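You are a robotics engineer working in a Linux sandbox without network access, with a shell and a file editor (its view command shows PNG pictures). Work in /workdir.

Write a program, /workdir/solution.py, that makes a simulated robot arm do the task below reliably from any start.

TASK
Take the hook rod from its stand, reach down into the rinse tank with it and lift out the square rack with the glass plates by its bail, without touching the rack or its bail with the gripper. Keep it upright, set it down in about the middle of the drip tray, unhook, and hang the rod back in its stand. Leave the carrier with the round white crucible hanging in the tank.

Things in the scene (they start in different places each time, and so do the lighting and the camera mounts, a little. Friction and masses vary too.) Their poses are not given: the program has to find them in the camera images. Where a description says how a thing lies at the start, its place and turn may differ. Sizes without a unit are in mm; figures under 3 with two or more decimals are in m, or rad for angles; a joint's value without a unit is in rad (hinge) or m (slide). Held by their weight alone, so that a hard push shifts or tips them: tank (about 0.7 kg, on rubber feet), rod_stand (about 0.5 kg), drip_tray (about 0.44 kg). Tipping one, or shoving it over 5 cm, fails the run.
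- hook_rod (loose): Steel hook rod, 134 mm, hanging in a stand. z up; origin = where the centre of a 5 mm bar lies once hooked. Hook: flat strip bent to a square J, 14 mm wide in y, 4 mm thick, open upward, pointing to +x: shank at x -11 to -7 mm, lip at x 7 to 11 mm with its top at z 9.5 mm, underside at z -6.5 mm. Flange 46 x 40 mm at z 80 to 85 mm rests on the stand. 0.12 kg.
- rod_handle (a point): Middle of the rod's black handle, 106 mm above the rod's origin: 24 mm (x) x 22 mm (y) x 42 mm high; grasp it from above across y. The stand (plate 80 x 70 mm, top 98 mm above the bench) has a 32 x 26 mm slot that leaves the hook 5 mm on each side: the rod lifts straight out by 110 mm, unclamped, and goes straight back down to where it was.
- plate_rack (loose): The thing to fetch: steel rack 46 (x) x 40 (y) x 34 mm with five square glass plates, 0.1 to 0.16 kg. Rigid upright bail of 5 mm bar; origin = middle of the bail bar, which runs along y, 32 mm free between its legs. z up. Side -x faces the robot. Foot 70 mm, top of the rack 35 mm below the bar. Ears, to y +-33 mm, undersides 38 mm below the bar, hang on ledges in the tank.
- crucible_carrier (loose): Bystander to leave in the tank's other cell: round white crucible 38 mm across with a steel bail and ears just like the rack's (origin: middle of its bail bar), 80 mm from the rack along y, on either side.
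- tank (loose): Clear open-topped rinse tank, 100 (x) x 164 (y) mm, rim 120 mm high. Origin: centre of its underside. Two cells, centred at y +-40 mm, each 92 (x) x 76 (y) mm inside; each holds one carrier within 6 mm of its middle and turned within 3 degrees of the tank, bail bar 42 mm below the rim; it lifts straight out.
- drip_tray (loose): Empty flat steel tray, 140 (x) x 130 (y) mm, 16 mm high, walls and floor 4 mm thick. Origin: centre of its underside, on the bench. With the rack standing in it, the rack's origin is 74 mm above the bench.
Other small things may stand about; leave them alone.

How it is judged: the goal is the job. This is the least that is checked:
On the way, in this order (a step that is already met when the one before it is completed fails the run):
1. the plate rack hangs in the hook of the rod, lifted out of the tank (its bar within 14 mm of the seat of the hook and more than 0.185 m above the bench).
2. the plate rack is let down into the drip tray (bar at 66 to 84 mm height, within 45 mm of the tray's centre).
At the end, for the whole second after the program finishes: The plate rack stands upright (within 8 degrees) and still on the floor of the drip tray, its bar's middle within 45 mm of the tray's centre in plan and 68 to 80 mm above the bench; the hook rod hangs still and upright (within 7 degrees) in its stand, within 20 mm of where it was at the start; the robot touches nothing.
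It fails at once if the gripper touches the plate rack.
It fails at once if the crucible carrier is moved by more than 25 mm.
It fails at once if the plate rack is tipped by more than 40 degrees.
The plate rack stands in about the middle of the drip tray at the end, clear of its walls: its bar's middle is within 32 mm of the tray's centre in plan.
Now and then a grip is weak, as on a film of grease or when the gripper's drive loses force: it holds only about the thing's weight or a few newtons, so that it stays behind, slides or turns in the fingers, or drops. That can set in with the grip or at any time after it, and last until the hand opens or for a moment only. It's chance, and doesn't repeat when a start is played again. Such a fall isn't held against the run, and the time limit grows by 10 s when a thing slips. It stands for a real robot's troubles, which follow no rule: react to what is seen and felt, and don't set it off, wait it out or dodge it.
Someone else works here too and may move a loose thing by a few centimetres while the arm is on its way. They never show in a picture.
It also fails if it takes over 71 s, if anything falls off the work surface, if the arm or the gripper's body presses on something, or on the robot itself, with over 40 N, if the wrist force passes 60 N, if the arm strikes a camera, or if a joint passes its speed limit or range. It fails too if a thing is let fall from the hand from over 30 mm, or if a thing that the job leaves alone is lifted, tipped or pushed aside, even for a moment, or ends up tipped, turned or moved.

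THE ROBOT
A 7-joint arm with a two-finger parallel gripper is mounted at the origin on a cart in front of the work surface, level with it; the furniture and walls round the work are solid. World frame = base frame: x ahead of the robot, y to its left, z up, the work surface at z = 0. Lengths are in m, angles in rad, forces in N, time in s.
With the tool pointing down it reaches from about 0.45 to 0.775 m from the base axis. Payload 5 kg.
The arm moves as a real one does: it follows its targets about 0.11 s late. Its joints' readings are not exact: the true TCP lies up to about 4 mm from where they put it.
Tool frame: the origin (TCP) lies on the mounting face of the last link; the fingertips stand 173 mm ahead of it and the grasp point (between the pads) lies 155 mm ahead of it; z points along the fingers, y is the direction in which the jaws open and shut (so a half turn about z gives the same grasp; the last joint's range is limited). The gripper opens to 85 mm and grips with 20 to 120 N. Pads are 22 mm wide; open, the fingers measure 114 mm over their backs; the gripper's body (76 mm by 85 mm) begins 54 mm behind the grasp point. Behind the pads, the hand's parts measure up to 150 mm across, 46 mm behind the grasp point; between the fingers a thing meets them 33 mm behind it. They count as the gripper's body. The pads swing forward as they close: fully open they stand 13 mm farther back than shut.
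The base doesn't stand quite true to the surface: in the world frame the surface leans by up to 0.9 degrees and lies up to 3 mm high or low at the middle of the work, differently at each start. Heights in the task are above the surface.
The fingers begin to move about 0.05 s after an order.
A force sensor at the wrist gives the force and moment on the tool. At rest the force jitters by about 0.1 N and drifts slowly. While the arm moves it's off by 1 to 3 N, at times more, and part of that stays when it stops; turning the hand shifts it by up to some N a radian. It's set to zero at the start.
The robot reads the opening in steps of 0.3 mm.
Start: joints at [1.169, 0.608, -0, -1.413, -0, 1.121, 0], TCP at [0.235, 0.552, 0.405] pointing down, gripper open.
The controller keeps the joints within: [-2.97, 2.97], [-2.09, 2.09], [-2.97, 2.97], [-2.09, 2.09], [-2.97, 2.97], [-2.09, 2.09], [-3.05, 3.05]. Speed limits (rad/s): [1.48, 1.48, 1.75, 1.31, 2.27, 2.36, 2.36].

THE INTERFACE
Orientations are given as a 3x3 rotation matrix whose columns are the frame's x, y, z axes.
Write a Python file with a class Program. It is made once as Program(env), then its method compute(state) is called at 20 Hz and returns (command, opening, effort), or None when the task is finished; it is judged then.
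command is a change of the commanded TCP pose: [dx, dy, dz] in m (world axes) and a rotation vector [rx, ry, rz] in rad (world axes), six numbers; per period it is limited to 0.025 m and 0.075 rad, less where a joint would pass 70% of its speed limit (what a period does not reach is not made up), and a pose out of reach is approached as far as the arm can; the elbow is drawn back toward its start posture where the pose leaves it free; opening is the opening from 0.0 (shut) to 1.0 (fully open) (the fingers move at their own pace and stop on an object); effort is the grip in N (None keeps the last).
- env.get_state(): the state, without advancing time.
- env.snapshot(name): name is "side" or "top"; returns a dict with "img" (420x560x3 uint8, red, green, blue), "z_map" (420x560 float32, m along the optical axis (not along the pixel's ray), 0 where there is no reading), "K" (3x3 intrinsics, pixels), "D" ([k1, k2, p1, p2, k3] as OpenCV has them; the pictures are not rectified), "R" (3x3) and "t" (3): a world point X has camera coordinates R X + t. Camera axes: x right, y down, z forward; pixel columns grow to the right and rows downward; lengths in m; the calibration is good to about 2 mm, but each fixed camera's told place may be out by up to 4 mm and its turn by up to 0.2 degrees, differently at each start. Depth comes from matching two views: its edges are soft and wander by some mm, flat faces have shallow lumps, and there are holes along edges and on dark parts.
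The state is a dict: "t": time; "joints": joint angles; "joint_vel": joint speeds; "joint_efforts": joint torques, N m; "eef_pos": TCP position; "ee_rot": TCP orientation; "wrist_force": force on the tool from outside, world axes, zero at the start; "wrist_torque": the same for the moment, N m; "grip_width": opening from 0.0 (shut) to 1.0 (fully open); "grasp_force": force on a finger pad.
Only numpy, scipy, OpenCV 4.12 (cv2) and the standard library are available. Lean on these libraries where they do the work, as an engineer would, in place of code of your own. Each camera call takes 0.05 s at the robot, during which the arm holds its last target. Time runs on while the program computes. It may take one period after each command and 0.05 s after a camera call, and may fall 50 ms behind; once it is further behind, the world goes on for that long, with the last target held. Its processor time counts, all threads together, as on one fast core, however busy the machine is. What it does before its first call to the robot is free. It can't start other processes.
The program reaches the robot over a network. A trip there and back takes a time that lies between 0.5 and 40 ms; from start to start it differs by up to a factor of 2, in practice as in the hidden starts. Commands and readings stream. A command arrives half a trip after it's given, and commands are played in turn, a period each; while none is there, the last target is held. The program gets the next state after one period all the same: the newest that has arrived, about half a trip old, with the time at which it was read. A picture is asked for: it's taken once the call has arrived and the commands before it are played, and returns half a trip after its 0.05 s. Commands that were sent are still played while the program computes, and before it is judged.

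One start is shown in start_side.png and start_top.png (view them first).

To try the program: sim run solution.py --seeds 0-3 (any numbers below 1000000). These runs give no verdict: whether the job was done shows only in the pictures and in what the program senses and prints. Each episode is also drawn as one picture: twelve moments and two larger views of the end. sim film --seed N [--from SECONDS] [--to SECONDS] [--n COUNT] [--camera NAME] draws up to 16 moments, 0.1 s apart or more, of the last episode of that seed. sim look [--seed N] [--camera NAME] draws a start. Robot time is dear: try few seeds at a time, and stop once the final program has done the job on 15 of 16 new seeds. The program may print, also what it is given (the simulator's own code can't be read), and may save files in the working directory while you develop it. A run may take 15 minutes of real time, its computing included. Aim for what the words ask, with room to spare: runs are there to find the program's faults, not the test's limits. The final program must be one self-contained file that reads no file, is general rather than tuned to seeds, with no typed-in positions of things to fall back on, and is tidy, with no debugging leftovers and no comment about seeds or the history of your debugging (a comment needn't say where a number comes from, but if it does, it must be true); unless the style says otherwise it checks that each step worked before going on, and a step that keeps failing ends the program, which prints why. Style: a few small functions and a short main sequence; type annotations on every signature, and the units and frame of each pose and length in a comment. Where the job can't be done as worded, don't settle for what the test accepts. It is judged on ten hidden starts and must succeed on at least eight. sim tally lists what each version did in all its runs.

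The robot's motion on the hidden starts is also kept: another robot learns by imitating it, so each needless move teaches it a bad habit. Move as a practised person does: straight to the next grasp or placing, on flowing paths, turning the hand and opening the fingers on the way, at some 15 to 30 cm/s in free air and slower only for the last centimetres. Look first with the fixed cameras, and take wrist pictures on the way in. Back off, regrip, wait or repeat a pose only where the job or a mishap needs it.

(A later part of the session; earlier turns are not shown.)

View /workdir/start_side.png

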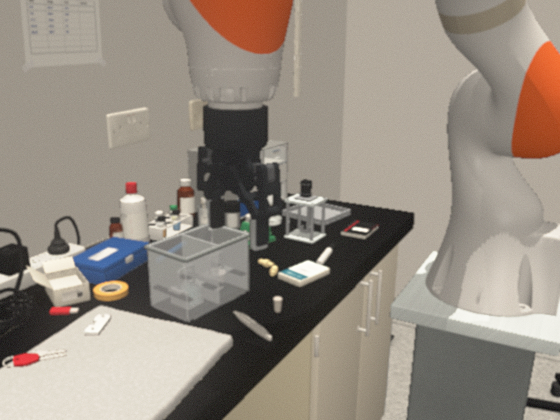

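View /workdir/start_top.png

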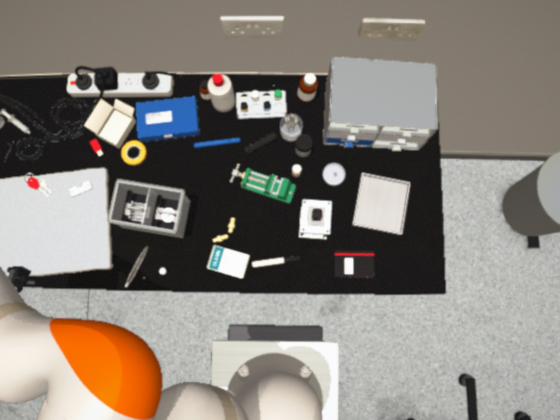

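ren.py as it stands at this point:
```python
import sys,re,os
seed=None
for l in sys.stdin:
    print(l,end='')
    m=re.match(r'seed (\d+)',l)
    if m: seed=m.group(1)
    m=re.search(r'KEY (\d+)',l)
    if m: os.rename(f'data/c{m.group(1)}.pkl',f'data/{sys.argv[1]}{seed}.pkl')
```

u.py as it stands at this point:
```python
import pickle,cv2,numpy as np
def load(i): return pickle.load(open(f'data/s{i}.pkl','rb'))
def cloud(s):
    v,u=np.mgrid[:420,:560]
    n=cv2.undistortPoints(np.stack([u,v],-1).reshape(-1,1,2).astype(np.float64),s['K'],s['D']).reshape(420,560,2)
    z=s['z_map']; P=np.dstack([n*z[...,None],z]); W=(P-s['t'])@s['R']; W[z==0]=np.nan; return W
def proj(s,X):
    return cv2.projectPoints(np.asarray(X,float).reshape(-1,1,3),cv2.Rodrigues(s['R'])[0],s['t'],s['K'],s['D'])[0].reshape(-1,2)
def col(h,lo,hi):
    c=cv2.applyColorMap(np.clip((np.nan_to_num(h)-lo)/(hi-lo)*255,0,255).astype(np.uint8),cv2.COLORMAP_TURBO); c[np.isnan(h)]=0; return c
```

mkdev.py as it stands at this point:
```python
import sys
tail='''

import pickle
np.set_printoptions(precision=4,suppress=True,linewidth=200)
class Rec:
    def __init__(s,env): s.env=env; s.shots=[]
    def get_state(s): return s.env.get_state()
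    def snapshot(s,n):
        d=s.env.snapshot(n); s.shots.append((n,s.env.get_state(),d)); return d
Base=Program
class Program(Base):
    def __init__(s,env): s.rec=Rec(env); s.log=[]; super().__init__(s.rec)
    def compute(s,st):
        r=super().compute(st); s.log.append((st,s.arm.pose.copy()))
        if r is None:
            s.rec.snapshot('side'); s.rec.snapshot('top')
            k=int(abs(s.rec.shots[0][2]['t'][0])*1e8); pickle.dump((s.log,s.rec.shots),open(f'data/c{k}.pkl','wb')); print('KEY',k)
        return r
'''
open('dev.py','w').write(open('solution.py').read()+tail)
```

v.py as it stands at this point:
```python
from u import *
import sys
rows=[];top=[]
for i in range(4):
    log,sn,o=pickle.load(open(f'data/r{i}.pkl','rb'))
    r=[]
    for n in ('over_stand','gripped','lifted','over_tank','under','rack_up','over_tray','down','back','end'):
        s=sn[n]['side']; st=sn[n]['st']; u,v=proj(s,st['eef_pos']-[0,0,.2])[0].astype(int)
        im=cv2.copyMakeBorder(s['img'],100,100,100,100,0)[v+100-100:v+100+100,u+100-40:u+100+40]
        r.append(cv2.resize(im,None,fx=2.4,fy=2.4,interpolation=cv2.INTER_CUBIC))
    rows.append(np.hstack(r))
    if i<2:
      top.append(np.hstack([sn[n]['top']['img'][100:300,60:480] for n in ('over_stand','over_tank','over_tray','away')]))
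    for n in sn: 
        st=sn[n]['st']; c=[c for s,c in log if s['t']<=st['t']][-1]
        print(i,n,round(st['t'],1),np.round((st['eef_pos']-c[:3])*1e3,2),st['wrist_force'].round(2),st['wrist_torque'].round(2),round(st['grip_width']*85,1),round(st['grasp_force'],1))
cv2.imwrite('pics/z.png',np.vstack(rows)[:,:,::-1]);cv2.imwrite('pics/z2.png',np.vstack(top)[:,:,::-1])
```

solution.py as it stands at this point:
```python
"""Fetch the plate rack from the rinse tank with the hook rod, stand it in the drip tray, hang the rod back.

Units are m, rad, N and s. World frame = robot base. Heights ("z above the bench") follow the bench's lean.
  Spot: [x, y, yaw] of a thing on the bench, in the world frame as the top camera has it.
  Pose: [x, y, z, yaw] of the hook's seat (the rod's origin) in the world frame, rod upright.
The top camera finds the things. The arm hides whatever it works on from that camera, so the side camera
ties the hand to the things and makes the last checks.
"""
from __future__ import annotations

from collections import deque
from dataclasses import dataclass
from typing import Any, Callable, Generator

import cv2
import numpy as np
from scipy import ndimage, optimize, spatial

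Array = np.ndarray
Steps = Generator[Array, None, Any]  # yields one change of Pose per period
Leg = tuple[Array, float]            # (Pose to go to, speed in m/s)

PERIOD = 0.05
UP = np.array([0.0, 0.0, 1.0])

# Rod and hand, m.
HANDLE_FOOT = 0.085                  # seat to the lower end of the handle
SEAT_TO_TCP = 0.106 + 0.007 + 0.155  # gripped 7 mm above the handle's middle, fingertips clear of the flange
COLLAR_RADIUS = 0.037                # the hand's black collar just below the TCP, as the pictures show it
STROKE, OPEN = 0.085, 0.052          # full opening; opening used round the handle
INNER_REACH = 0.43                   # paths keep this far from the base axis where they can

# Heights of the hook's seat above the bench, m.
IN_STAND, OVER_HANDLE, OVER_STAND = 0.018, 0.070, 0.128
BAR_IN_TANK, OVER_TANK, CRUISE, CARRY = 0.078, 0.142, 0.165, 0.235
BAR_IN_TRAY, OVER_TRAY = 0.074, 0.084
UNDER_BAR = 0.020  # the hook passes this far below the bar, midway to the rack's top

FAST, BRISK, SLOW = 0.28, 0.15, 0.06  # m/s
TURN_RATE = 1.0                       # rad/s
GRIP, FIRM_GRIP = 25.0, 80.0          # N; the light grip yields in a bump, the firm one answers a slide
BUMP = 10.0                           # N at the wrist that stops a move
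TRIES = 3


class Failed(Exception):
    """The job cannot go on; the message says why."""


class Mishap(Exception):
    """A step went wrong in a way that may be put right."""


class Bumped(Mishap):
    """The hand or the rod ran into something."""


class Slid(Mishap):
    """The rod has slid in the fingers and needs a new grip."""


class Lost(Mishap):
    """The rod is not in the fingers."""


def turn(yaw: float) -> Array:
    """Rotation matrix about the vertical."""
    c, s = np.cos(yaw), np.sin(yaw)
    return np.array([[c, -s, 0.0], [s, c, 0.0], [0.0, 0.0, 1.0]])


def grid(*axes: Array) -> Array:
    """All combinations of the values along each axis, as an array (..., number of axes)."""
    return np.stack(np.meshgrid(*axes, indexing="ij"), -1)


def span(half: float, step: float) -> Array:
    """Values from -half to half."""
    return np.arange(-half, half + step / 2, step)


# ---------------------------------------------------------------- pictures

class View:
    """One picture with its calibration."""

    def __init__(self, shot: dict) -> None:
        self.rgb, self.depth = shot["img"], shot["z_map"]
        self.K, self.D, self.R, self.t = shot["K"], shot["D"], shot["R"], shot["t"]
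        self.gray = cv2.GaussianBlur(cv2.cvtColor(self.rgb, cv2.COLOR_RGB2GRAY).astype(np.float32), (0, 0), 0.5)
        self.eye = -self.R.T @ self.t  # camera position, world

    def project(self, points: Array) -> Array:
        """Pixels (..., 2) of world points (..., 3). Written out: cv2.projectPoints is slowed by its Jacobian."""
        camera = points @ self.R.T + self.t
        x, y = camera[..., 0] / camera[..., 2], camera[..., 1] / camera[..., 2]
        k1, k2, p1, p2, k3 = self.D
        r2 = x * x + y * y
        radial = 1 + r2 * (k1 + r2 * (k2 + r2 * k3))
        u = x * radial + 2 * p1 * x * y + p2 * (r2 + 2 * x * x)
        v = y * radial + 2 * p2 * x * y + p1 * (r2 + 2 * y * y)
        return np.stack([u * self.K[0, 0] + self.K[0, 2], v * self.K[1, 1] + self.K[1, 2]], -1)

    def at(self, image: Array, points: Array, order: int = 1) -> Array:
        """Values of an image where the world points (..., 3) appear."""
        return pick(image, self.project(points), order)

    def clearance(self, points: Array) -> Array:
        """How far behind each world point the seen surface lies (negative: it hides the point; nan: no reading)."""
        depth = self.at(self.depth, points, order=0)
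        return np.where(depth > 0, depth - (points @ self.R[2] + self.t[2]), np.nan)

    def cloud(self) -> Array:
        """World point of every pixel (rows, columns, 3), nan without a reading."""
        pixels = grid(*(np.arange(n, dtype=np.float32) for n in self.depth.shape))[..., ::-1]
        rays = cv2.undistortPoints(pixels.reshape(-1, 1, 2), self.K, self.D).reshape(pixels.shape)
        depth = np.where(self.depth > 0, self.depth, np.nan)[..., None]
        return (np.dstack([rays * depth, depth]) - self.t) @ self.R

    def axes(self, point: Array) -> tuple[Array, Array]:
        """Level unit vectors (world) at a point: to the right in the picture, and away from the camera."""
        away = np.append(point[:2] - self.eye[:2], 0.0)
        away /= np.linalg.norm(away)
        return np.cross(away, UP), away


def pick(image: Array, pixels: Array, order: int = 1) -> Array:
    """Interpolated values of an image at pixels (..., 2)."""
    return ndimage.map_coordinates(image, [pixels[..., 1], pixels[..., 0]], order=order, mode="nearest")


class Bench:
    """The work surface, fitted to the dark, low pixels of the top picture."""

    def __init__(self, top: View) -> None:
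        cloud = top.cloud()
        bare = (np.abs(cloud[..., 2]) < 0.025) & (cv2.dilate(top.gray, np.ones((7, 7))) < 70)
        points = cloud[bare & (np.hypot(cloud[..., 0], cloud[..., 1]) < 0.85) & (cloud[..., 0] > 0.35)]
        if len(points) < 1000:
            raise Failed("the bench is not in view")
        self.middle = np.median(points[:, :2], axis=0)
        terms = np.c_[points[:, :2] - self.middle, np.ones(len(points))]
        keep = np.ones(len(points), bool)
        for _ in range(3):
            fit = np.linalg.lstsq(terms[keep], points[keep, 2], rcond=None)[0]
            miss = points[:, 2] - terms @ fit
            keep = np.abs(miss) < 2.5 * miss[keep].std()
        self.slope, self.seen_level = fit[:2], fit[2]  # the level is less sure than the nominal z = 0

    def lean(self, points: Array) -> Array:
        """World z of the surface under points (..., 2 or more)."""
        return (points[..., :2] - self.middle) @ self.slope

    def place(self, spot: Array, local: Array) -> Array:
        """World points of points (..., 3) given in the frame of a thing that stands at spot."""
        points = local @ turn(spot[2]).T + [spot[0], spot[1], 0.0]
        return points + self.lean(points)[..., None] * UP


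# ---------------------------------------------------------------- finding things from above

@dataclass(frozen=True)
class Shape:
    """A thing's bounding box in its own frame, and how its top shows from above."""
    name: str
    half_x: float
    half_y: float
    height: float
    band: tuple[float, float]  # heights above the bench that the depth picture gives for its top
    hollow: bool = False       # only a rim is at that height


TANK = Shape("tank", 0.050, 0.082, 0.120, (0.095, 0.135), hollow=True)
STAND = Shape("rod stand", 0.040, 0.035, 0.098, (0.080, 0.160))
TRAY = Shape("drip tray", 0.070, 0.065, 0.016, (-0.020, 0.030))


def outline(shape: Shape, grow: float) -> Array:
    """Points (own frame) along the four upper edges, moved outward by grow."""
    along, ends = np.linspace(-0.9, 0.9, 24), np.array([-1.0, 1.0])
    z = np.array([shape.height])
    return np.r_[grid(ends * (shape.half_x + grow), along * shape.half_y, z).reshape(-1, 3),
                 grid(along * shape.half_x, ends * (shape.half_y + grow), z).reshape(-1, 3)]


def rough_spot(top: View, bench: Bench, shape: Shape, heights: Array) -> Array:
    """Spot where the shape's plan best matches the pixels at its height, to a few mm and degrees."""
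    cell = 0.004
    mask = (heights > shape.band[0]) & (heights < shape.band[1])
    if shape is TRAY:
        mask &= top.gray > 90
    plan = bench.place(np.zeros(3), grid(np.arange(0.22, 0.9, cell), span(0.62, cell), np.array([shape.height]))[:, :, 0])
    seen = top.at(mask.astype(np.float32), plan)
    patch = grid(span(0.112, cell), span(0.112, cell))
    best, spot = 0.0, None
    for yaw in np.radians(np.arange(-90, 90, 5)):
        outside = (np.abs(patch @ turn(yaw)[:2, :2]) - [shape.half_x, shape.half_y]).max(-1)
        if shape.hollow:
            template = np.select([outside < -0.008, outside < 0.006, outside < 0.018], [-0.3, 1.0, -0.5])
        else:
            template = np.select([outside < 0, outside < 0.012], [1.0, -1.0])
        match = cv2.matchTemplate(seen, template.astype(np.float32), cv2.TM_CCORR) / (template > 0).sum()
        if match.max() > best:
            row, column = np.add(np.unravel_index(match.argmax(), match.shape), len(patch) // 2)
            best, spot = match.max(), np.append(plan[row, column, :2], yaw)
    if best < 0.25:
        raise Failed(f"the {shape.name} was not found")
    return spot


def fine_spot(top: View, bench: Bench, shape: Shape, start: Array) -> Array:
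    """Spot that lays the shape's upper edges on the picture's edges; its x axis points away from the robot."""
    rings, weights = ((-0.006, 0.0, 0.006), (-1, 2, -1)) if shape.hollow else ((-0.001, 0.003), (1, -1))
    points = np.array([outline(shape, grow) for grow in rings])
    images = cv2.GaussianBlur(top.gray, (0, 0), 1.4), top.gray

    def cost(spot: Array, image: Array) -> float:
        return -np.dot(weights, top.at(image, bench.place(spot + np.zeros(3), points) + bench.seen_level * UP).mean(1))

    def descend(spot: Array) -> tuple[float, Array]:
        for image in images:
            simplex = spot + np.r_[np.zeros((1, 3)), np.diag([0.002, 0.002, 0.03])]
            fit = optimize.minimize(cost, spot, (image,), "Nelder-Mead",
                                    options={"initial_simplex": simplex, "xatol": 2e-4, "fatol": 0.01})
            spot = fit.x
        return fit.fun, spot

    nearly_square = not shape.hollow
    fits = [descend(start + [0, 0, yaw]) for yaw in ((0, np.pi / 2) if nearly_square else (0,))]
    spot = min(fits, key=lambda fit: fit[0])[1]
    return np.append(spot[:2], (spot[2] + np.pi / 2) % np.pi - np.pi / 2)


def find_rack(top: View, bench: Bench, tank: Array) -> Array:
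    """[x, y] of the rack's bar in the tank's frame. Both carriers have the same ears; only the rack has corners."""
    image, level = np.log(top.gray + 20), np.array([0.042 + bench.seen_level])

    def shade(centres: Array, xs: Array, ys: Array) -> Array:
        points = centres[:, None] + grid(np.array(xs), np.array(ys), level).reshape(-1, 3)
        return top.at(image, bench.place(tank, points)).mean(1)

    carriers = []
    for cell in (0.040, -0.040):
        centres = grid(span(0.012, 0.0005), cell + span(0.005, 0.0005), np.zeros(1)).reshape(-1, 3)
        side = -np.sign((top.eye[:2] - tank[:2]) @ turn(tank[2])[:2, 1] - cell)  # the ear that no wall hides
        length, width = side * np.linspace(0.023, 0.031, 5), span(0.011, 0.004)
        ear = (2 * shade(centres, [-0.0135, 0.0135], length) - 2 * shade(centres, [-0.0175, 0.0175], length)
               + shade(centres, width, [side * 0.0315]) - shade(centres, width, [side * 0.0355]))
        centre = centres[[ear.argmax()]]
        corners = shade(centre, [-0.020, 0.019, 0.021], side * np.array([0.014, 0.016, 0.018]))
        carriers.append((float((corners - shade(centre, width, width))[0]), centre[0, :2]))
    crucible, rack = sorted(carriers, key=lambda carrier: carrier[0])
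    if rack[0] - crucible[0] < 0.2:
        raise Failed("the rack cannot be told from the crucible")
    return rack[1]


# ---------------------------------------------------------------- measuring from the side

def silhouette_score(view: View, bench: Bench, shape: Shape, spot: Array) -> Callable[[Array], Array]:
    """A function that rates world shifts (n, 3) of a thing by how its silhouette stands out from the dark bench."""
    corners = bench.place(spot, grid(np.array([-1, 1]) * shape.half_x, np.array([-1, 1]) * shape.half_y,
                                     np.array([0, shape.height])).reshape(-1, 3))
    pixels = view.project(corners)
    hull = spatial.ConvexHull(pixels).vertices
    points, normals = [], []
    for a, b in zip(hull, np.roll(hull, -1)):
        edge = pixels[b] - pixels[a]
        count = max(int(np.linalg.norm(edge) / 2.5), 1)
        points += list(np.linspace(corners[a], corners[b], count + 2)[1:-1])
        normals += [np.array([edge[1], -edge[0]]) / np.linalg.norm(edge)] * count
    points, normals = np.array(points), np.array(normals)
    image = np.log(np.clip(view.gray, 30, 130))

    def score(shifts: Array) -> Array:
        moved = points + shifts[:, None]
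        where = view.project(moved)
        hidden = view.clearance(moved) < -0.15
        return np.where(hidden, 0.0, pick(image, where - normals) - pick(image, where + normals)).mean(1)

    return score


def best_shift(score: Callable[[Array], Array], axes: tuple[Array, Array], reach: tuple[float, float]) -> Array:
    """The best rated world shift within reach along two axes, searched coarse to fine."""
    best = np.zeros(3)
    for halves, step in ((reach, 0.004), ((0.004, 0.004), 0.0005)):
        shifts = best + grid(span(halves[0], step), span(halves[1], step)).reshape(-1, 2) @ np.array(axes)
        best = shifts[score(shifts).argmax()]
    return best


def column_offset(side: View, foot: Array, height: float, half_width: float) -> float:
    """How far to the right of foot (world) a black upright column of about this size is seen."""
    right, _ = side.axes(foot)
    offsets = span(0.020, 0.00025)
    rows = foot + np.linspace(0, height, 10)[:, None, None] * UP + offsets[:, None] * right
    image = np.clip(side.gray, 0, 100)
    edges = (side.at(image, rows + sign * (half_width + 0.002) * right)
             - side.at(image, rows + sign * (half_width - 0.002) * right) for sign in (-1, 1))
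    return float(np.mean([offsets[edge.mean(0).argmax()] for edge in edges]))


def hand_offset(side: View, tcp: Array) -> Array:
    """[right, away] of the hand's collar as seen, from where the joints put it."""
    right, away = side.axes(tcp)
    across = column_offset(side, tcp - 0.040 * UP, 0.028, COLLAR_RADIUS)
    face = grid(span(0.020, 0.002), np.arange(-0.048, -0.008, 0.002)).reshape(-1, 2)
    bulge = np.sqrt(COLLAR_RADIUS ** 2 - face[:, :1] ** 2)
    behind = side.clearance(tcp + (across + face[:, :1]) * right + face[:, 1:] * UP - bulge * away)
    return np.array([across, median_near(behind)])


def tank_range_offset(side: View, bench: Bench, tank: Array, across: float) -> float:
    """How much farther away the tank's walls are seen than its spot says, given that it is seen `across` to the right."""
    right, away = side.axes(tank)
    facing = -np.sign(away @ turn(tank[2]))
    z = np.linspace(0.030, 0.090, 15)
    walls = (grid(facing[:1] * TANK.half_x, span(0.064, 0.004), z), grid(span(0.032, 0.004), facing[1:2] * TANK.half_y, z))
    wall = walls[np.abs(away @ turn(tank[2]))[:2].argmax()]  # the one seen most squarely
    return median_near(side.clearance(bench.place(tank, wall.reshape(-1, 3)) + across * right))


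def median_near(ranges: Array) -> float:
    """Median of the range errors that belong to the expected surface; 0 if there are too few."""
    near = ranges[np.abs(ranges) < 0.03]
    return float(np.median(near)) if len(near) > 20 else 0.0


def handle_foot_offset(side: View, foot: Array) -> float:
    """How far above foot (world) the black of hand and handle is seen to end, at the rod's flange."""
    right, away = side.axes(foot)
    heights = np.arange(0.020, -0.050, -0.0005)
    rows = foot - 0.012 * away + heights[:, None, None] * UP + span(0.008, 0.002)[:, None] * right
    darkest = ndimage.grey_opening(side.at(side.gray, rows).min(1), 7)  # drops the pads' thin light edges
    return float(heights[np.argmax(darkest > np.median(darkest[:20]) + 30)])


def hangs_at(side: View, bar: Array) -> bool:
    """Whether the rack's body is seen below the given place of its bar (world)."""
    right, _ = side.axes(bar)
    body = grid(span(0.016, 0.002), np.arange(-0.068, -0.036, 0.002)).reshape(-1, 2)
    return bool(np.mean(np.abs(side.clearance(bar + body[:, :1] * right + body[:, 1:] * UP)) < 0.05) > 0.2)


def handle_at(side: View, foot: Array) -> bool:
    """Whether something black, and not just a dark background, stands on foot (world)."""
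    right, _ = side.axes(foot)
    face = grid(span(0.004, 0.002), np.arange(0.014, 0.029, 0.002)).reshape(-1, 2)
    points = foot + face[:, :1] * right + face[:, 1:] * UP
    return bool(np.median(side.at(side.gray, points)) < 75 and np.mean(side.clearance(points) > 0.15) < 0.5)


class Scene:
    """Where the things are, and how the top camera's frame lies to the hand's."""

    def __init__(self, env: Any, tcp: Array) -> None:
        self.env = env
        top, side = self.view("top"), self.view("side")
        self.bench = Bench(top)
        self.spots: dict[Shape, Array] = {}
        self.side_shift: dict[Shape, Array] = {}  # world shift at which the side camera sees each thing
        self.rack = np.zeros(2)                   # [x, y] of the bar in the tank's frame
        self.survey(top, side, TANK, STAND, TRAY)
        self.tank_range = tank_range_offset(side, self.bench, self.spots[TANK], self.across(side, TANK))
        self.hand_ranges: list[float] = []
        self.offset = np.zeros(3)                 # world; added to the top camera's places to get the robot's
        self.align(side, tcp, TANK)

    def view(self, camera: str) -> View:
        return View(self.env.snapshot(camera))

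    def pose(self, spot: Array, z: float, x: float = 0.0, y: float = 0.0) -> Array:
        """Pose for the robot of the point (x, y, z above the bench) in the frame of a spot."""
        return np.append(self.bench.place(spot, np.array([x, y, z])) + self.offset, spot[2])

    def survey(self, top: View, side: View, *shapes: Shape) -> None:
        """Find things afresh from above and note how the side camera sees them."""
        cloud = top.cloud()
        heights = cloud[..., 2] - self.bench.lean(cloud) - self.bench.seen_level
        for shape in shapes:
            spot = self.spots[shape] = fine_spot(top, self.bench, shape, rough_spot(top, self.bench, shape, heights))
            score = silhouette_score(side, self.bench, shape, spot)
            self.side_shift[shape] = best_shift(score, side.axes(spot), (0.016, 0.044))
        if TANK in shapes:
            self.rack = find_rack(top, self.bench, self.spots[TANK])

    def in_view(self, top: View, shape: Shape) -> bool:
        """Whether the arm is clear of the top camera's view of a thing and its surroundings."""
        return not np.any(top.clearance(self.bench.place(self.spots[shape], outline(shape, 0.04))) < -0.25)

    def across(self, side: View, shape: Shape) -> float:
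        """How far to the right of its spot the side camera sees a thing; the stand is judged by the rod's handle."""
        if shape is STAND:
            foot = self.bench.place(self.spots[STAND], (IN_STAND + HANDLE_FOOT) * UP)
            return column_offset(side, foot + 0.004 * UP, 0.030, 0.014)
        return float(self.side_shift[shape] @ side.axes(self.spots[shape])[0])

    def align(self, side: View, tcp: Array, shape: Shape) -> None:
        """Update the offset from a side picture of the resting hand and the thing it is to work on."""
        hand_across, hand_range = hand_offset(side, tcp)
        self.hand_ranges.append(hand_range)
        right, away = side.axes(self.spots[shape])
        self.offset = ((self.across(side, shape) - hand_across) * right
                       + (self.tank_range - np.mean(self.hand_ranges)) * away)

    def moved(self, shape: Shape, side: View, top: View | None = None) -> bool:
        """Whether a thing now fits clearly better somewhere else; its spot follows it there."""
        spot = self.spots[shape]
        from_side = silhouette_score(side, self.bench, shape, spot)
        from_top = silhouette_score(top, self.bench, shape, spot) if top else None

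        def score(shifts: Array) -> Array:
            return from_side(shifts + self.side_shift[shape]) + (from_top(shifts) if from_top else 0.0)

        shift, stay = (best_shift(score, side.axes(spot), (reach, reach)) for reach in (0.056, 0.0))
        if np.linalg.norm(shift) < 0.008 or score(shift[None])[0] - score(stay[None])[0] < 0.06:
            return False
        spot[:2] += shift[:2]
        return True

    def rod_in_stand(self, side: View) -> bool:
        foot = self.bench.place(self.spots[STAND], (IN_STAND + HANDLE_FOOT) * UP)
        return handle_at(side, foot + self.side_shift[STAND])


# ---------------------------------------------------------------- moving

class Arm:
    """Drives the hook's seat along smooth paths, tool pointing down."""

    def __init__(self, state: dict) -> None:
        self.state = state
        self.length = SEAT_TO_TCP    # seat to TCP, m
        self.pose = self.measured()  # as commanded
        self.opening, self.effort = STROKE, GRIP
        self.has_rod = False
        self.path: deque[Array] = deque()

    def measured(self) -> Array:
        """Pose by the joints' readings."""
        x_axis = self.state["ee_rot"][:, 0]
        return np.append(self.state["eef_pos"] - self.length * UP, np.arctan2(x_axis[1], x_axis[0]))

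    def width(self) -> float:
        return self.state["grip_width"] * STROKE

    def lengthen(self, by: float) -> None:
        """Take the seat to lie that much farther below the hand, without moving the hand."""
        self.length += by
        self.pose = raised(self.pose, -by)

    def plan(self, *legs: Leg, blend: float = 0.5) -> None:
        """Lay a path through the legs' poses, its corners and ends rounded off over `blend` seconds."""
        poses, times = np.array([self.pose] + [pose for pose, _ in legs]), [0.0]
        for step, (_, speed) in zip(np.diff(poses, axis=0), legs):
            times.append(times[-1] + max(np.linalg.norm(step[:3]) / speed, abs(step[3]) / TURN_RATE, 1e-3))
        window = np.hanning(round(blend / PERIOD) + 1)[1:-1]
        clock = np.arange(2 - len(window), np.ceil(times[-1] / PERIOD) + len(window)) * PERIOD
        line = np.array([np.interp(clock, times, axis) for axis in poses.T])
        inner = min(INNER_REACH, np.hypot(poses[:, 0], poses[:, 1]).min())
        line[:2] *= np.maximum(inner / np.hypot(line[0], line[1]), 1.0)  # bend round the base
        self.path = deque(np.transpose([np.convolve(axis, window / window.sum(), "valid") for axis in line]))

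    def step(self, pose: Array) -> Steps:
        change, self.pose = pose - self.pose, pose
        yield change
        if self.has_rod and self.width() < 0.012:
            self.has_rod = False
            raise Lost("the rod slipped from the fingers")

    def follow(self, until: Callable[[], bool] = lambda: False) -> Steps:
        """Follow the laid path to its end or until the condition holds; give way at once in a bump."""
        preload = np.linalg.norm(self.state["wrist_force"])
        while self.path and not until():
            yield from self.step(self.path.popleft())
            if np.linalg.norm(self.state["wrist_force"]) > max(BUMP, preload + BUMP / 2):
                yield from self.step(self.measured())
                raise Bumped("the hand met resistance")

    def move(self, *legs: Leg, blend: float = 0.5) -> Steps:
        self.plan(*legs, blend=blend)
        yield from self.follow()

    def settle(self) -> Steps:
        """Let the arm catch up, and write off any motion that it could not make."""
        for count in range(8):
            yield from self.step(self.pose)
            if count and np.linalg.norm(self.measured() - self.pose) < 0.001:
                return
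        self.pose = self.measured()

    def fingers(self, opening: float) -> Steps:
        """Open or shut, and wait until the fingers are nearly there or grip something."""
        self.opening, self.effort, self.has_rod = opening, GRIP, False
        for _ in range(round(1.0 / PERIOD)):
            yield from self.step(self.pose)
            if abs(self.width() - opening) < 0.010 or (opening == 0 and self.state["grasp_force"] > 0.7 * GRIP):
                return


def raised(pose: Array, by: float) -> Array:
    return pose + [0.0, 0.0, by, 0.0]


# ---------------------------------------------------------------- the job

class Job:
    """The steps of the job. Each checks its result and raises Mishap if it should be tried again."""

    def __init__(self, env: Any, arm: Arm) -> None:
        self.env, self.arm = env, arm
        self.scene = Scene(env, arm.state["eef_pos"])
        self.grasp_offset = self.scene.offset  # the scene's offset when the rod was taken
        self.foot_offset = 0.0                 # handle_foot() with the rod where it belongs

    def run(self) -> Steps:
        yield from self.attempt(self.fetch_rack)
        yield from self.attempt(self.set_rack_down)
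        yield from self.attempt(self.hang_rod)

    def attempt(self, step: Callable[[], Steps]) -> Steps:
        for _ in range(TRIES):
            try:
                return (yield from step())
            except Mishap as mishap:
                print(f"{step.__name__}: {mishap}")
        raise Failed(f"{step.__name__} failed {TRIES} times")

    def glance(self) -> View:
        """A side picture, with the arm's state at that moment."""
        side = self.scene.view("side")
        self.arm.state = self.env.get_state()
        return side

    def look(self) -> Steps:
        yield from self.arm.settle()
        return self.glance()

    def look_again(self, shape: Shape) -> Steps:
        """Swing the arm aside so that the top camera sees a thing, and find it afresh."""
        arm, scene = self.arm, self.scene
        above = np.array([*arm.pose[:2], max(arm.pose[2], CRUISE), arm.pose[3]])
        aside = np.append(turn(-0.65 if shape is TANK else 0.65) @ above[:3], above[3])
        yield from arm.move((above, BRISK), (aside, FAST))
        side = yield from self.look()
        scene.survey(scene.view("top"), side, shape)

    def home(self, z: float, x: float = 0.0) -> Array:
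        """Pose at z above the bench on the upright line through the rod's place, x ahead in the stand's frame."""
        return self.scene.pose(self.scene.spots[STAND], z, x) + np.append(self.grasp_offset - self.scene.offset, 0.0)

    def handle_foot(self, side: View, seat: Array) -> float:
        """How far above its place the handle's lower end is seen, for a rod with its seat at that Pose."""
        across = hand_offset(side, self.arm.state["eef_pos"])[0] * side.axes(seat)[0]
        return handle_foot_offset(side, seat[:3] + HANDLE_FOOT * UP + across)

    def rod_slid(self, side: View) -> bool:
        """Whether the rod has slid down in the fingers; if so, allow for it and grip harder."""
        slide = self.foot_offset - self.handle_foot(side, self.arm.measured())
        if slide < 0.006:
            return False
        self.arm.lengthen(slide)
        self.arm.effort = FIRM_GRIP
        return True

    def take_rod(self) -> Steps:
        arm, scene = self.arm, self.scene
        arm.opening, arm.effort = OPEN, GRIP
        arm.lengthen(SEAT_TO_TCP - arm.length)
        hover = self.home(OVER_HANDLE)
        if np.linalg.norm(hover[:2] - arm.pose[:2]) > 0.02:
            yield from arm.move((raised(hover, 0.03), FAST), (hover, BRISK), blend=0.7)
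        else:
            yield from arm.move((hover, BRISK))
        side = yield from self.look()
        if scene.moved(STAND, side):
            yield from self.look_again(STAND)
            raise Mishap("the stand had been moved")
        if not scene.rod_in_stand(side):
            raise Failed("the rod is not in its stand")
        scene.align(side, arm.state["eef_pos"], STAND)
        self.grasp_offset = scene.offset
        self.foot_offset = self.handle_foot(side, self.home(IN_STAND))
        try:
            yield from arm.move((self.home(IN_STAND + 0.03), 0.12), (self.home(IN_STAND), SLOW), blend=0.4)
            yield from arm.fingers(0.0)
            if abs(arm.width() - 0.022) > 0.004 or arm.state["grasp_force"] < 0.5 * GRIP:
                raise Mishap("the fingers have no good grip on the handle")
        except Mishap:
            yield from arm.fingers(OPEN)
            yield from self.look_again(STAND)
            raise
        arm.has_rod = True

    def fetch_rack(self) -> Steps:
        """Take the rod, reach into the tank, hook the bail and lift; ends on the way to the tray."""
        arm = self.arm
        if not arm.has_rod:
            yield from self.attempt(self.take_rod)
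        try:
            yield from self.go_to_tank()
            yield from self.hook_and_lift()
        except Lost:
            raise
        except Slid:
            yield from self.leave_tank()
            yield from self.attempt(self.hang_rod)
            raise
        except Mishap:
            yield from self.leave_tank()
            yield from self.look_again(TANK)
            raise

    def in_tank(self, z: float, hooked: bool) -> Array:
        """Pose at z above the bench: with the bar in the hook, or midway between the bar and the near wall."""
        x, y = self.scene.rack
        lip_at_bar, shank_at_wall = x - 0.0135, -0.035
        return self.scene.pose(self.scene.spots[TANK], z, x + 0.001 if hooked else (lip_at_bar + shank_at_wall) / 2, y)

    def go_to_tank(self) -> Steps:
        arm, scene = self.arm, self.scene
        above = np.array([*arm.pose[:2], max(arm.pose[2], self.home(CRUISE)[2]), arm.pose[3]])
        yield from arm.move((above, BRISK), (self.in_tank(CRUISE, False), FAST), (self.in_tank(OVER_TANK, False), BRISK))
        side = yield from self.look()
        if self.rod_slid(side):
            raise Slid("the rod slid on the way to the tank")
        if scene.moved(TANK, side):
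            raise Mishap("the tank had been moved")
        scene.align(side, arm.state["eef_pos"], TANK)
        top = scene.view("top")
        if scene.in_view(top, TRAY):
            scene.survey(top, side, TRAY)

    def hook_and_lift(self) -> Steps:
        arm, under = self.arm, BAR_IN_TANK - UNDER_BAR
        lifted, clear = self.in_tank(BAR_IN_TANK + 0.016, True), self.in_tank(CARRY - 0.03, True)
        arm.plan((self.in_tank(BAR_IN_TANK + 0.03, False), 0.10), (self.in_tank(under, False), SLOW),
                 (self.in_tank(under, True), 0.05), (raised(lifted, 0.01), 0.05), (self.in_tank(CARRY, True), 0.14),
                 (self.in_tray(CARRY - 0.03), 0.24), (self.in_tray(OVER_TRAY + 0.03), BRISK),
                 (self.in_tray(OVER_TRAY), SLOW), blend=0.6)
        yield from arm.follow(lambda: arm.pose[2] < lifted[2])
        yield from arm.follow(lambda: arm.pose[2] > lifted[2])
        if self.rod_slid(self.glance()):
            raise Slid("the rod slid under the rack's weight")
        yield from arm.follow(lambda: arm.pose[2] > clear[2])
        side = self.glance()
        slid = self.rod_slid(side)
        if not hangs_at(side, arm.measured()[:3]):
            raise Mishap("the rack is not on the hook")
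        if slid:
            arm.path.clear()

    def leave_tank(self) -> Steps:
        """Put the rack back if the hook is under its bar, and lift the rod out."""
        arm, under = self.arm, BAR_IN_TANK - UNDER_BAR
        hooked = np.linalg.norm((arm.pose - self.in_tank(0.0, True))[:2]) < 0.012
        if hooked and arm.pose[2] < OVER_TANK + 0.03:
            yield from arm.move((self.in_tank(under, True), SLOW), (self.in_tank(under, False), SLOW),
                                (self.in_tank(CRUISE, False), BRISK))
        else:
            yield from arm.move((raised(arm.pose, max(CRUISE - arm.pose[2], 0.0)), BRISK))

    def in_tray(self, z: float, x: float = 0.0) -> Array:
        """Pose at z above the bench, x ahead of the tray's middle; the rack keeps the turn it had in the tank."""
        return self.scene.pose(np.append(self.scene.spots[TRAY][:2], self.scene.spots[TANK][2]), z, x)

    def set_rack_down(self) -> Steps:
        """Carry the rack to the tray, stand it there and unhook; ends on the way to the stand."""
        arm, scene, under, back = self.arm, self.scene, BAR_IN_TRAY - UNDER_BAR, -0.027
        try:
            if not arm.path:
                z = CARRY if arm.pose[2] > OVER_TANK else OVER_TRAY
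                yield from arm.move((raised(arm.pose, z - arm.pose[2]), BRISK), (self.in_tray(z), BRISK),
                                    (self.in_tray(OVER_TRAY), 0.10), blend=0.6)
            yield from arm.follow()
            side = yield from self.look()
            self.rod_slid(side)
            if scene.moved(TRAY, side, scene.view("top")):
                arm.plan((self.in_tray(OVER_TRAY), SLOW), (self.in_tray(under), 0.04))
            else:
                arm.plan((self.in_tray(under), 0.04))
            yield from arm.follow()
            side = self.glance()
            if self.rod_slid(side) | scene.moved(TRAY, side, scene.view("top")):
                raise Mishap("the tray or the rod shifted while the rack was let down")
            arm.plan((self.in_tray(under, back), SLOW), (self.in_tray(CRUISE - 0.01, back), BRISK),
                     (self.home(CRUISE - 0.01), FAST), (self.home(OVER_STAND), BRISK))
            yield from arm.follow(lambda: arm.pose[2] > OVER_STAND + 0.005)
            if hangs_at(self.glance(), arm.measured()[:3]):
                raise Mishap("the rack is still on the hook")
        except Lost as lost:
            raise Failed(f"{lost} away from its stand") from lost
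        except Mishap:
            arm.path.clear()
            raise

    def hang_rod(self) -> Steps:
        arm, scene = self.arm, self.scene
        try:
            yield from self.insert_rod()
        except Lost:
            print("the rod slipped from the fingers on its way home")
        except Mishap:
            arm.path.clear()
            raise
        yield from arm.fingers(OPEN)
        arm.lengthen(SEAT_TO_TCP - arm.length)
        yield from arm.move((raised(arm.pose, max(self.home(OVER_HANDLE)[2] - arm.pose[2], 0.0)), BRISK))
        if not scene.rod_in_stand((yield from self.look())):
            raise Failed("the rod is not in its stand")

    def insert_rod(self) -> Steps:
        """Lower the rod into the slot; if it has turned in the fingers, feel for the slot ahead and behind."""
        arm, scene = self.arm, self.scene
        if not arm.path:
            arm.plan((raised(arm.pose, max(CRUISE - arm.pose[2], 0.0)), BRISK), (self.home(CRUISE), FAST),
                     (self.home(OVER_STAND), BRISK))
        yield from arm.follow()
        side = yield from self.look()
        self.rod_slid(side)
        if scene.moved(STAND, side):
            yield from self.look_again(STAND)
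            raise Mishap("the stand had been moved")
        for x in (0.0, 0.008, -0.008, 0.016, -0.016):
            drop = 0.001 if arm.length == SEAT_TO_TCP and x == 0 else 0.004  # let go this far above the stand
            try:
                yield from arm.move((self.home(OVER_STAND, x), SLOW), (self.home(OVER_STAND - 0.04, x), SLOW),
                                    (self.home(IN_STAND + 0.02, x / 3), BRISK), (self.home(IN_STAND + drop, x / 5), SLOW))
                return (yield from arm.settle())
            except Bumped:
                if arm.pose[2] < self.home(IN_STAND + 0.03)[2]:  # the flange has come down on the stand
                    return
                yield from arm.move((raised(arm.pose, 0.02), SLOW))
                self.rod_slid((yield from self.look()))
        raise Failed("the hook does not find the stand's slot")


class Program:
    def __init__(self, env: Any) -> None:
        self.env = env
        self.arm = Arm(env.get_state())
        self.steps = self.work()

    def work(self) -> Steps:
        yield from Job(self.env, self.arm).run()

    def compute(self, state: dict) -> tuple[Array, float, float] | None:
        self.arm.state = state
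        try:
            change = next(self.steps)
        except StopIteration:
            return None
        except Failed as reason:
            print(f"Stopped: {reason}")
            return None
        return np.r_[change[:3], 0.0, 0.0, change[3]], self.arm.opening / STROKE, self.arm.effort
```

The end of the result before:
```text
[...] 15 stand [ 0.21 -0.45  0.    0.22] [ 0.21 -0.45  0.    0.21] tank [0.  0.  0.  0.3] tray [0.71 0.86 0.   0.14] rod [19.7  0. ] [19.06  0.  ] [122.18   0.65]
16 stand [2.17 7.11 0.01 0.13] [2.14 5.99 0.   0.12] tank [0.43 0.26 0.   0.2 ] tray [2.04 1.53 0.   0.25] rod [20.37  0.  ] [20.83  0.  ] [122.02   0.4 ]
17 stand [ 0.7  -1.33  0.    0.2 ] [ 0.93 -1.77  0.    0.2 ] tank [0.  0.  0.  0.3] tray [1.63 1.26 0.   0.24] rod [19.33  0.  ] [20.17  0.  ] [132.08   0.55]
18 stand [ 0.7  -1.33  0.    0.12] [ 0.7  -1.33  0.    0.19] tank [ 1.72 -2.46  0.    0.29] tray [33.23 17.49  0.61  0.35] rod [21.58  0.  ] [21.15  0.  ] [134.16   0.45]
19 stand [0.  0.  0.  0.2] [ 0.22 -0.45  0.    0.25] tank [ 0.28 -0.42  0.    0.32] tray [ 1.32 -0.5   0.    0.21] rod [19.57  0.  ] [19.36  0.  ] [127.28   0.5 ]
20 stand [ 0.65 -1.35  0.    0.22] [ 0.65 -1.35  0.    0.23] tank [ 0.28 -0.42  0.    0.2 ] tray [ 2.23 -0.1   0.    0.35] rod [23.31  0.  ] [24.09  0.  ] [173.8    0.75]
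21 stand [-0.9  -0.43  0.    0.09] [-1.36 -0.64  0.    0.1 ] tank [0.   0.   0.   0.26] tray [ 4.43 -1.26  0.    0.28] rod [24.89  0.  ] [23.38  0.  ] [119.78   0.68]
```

```bash
cd /workdir; python3 - <<'E'
s=open('solution.py').read()
def rep(a,b):
    global s
    assert s.count(a)==1,a
    s=s.replace(a,b)
rep(s[s.index('def handle_foot_offset'):s.index('def hangs_at')],'''def black_end(side: View, start: Array, direction: Array) -> float:
    """How far the black at start (world) goes on in an upright direction."""
    right, _ = side.axes(start)
    lengths = np.arange(0.0, 0.075, 0.0005)
    rows = start + lengths[:, None, None] * direction + span(0.008, 0.002)[:, None] * right
    darkest = ndimage.grey_opening(side.at(side.gray, rows).min(1), 7)  # drops the pads' thin light edges
    return float(lengths[np.argmax(darkest > np.median(darkest[:20]) + 30)])


def handle_sag(side: View, tcp: Array, foot: Array) -> float:
    """How much farther below the hand's collar the handle's lower end is seen than tcp and foot (world) say."""
    right, away = side.axes(tcp)
    across, lead = hand_offset(side, tcp)[0] * right, 0.025
    return (black_end(side, tcp + across - COLLAR_RADIUS * away - lead * UP, UP)
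            + black_end(side, foot + across - 0.012 * away + lead * UP, -UP) - 2 * lead)


''')
rep(s[s.index('    def handle_foot(self'):s.index('    def rod_slid')],'''    def sag(self, side: View, seat: Array) -> float:
        """handle_sag() for a rod with its seat at that Pose."""
        return handle_sag(side, self.arm.state["eef_pos"], seat[:3] + HANDLE_FOOT * UP)

''')
rep("self.foot_offset - self.handle_foot(side, self.arm.measured())","self.sag(side, self.arm.measured()) - self.first_sag")
rep("self.foot_offset = self.handle_foot(side, self.home(IN_STAND))","self.first_sag = self.sag(side, self.home(IN_STAND))")
rep("self.foot_offset = 0.0                 # handle_foot() with the rod where it belongs","self.first_sag = 0.0                   # sag() of the rod as it hung in the stand")
rep("> 0.15) < 0.5)","> 0.15) < 0.3)")
rep('''        if np.linalg.norm(hover[:2] - arm.pose[:2]) > 0.02:
            yield from arm.move((raised(hover, 0.03), FAST), (hover, BRISK), blend=0.7)''','''        if np.linalg.norm(hover[:2] - arm.pose[:2]) > 0.02:
            yield from arm.move((at_least(arm.pose, 0.12), BRISK), (raised(hover, 0.03), FAST), (hover, BRISK), blend=0.7)''')
rep('''    return pose + [0.0, 0.0, by, 0.0]
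''','''    return pose + [0.0, 0.0, by, 0.0]


def at_least(pose: Array, z: float) -> Array:
    """The Pose, raised to world height z if it is lower."""
    return raised(pose, max(z - pose[2], 0.0))
''')
rep("np.array([*arm.pose[:2], max(arm.pose[2], CRUISE), arm.pose[3]])","at_least(arm.pose, CRUISE)")
rep('''        above = np.array([*arm.pose[:2], max(arm.pose[2], self.home(CRUISE)[2]), arm.pose[3]])
        yield from arm.move((above, BRISK), (self.in_tank(CRUISE, False), FAST), (self.in_tank(OVER_TANK, False), BRISK))''','''        yield from arm.move((at_least(arm.pose, CRUISE), BRISK), (self.in_tank(CRUISE, False), FAST),
                            (self.in_tank(OVER_TANK, False), BRISK))''')
s=s.replace("raised(arm.pose, max(CRUISE - arm.pose[2], 0.0))","at_least(arm.pose, CRUISE)")
rep("raised(arm.pose, max(self.home(OVER_HANDLE)[2] - arm.pose[2], 0.0))","at_least(arm.pose, self.home(OVER_HANDLE)[2])")
open('solution.py','w').write(s)
E
cat > mkdev.py <<'E'
import sys
tail='''

import pickle
np.set_printoptions(precision=1,suppress=True,linewidth=200)
FAULT=%r
class Rec:
    def __init__(s,env): s.env=env; s.shots=[]
    def get_state(s): return s.env.get_state()
    def snapshot(s,n):
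        d=s.env.snapshot(n); s.shots.append((n,s.env.get_state(),d)); return d
SL=[]
_rs=Job.rod_slid
def rs(self,side):
    SL.append(self.sag(side,self.arm.measured())-self.first_sag); return _rs(self,side)
Job.rod_slid=rs
exec(open('faults.py').read())
def blob(top,b,spot,z,half,f):
    G=grid(span(half,.0005),span(half,.0005),np.array([z+b.seen_level])).reshape(-1,3); w=f(top.at(top.gray,b.place(spot,G)))
    return (G[:,:2]*w[:,None]).sum(0)/w.sum()*1e3
Base=Program
class Program(Base):
    def __init__(s,env): s.rec=Rec(env); s.log=[]; super().__init__(s.rec)
    def work(s):
        j=s.job=Job(s.env,s.arm); sc=j.scene; t0=View(s.rec.shots[0][2]); st0=sc.spots[STAND].copy(); tk0=sc.spots[TANK].copy()
        try: yield from j.run(); print('DONE',round(s.arm.state['t'],1))
        except Failed as e: print('Stopped:',e)
        print('slides',np.array(SL)*1e3)
        s.arm.has_rod=False
        yield from s.arm.move((at_least(s.arm.pose,.16),.2),(np.array([.3,.42,.2,.5]),.35))
        side=yield from j.look(); top=sc.view('top'); sc.survey(top,side,STAND,TRAY)
        h=lambda t,p:blob(t,sc.bench,p,.124,.025,lambda g:np.clip(100-g,0,30))
        tr=sc.spots[TRAY]; G=grid(span(.052,.001),span(.047,.001),np.array([.03+sc.bench.seen_level]))[:,:,0]; g=top.at(top.gray,sc.bench.place(tr,G))
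        w=np.clip(cv2.morphologyEx(g,cv2.MORPH_BLACKHAT,np.ones((9,9)))-15,0,25)
        print('stand shift',(sc.spots[STAND]-st0)*[1e3,1e3,57.3],'rod in slot',h(top,sc.spots[STAND])-h(t0,st0),'rack in tray',(G[...,:2]*w[...,None]).sum((0,1))/w.sum()*1e3)
    def compute(s,st):
        r=super().compute(st); s.log.append((st,s.arm.pose.copy()))
        if r is None:
            k=int(abs(s.rec.shots[0][2]['t'][0])*1e8); pickle.dump((s.log,s.rec.shots),open(f'data/c{k}.pkl','wb')); print('KEY',k)
        elif FAULT: r=fault(s,st,r)
        return r
''' % (sys.argv[1] if len(sys.argv)>1 else None)
open('dev.py','w').write(open('solution.py').read()+tail.replace("exec(open('faults.py').read())",open('faults.py').read()))
E
touch faults.py
cat > go.sh <<'E'
python3 mkdev.py $2; sim run dev.py --seeds $1 | python3 ren.py e | grep -v -e KEY -e drawn -e printed | sed 's/(forces smoothed.*limit)//'
E
bash go.sh 22-24
```

```text
seed 22: ran (28.67 s, 0.48 s of it while the program computed)
  peaks : {'wrist_N': 3.23, 'joint_speed': 0.47}
    DONE 24.5
    slides [-11.    1.5 -11.5   2.5 -11.    1. ]
    stand shift [-0.  0. -0.] rod in slot [ 0.2 -0.2] rack in tray [-5.1  3. ]
seed 23: ran (27.1 s, 0.49 s of it while the program computed)
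  peaks : {'wrist_N': 3.61, 'joint_speed': 0.47}; upsets: ['drip_tray was moved 27 mm at 13.9 s']
    DONE 23.2
    slides [ 1.   2.   0.  -4.5 -4.   2. ]
    stand shift [-0.1  0.   0.1] rod in slot [ 0.3 -0.8] rack in tray [ 5.4 -8.3]
seed 24: ran (27.09 s, 0.53 s of it while the program computed)
  peaks : {'wrist_N': 10.55, 'joint_speed': 0.46}; upsets: ['drip_tray was moved 35 mm at 13.9 s']
    DONE 23.1
    slides [ 1.5  2.5  2.   1.5 -9.   0.5]
    stand shift [-0.  0.  0.] rod in slot [-0.8 -2.9] rack in tray [-5.9  7. ]
3 run
```

```bash
cd /workdir; cat > a6.py <<'E'
from u import *
import solution as S
np.set_printoptions(precision=0,suppress=True,linewidth=250)
rows=[]
for i in (22,23,24):
    log,sh=pickle.load(open(f'data/e{i}.pkl','rb')); r=[]
    for n,st,d in sh[3:-3]:
        if n!='side': continue
        v=S.View(d); tcp=st['eef_pos']; right,away=v.axes(tcp); p=tcp-.183*S.UP+S.hand_offset(v,tcp)[0]*right-.012*away
        G=p+S.span(.035,.00033)[::-1,None,None]*S.UP+S.span(.03,.00033)[:,None]*right
        r.append(np.clip(v.at(v.gray,G)*1.5,0,255))
        if i==22: print(v.at(v.gray,p+np.arange(.025,-.02,-.001)[:,None,None]*S.UP+S.span(.008,.002)[:,None]*right).min(1))
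    rows.append(np.hstack(r[:7]))
    rows.append(np.pad(cv2.resize(cv2.cvtColor(sh[-1][2]['img'],cv2.COLOR_RGB2GRAY)[150:270,280:470],None,fx=3,fy=3,interpolation=cv2.INTER_CUBIC),((0,0),(0,rows[0].shape[1]-570))))
cv2.imwrite('pics/z.png',np.vstack(rows).astype(np.uint8))
E
python3 a6.py
```

View /workdir/pics/z.png

```text
[ 46.  45.  47.  49.  49.  49.  49.  49.  47.  46.  45.  47.  51.  64.  78.  86.  85.  82.  76.  66.  58.  50.  48.  43.  47.  57.  70.  82.  94. 104. 109. 109. 104.  95.  87.  78.  73.  68.  66.  62.  60.  59.  59.  57.  56.]
[ 46.  45.  45.  46.  49.  51.  50.  50.  51.  50.  48.  48.  49.  48.  48.  53.  59.  71.  79.  78.  75.  69.  61.  55.  49.  52.  54.  59.  69.  82.  93. 101. 108. 111. 108. 102.  90.  85.  80.  99. 119. 122. 120. 118. 116.]
[ 45.  45.  45.  44.  44.  45.  46.  46.  47.  48.  49.  47.  46.  46.  45.  46.  45.  45.  48.  55.  67.  81.  86.  84.  81.  71.  60.  50.  43.  42.  44.  47.  57.  69.  82.  95. 106. 107. 107. 104. 105. 109. 112. 114. 115.]
[ 52.  52.  52.  52.  52.  53.  52.  52.  51.  52.  54.  57.  63.  69.  75.  78.  78.  78.  75.  73.  70.  67.  61.  60.  61.  61.  69.  77.  85.  92.  98. 103. 104. 105. 110. 115. 117. 118. 119. 120. 121. 122. 122. 123. 124.]
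[ 47.  47.  47.  48.  50.  52.  53.  52.  52.  53.  56.  58.  63.  70.  77.  82.  87.  87.  83.  77.  72.  67.  61.  56.  60.  63.  68.  78.  88.  98. 103. 108. 109. 110. 110. 109. 109. 108. 108. 108. 109. 110. 110. 111. 111.]
[ 54.  53.  52.  51.  51.  51.  51.  51.  52.  52.  53.  52.  52.  52.  52.  52.  52.  53.  59.  64.  72.  82.  84.  84.  82.  80.  75.  69.  63.  62.  61.  60.  66.  71.  80.  89.  97. 101. 105. 106. 105. 103. 103. 104. 105.]
[ 44.  44.  44.  46.  47.  47.  46.  47.  47.  48.  50.  53.  61.  63.  64.  65.  65.  63.  61.  58.  55.  53.  56.  54.  57.  64.  71.  82.  92. 100. 105. 110. 111. 105. 102.  99.  97.  98.  97.  97.  97.  98. 100. 102. 101.]
```

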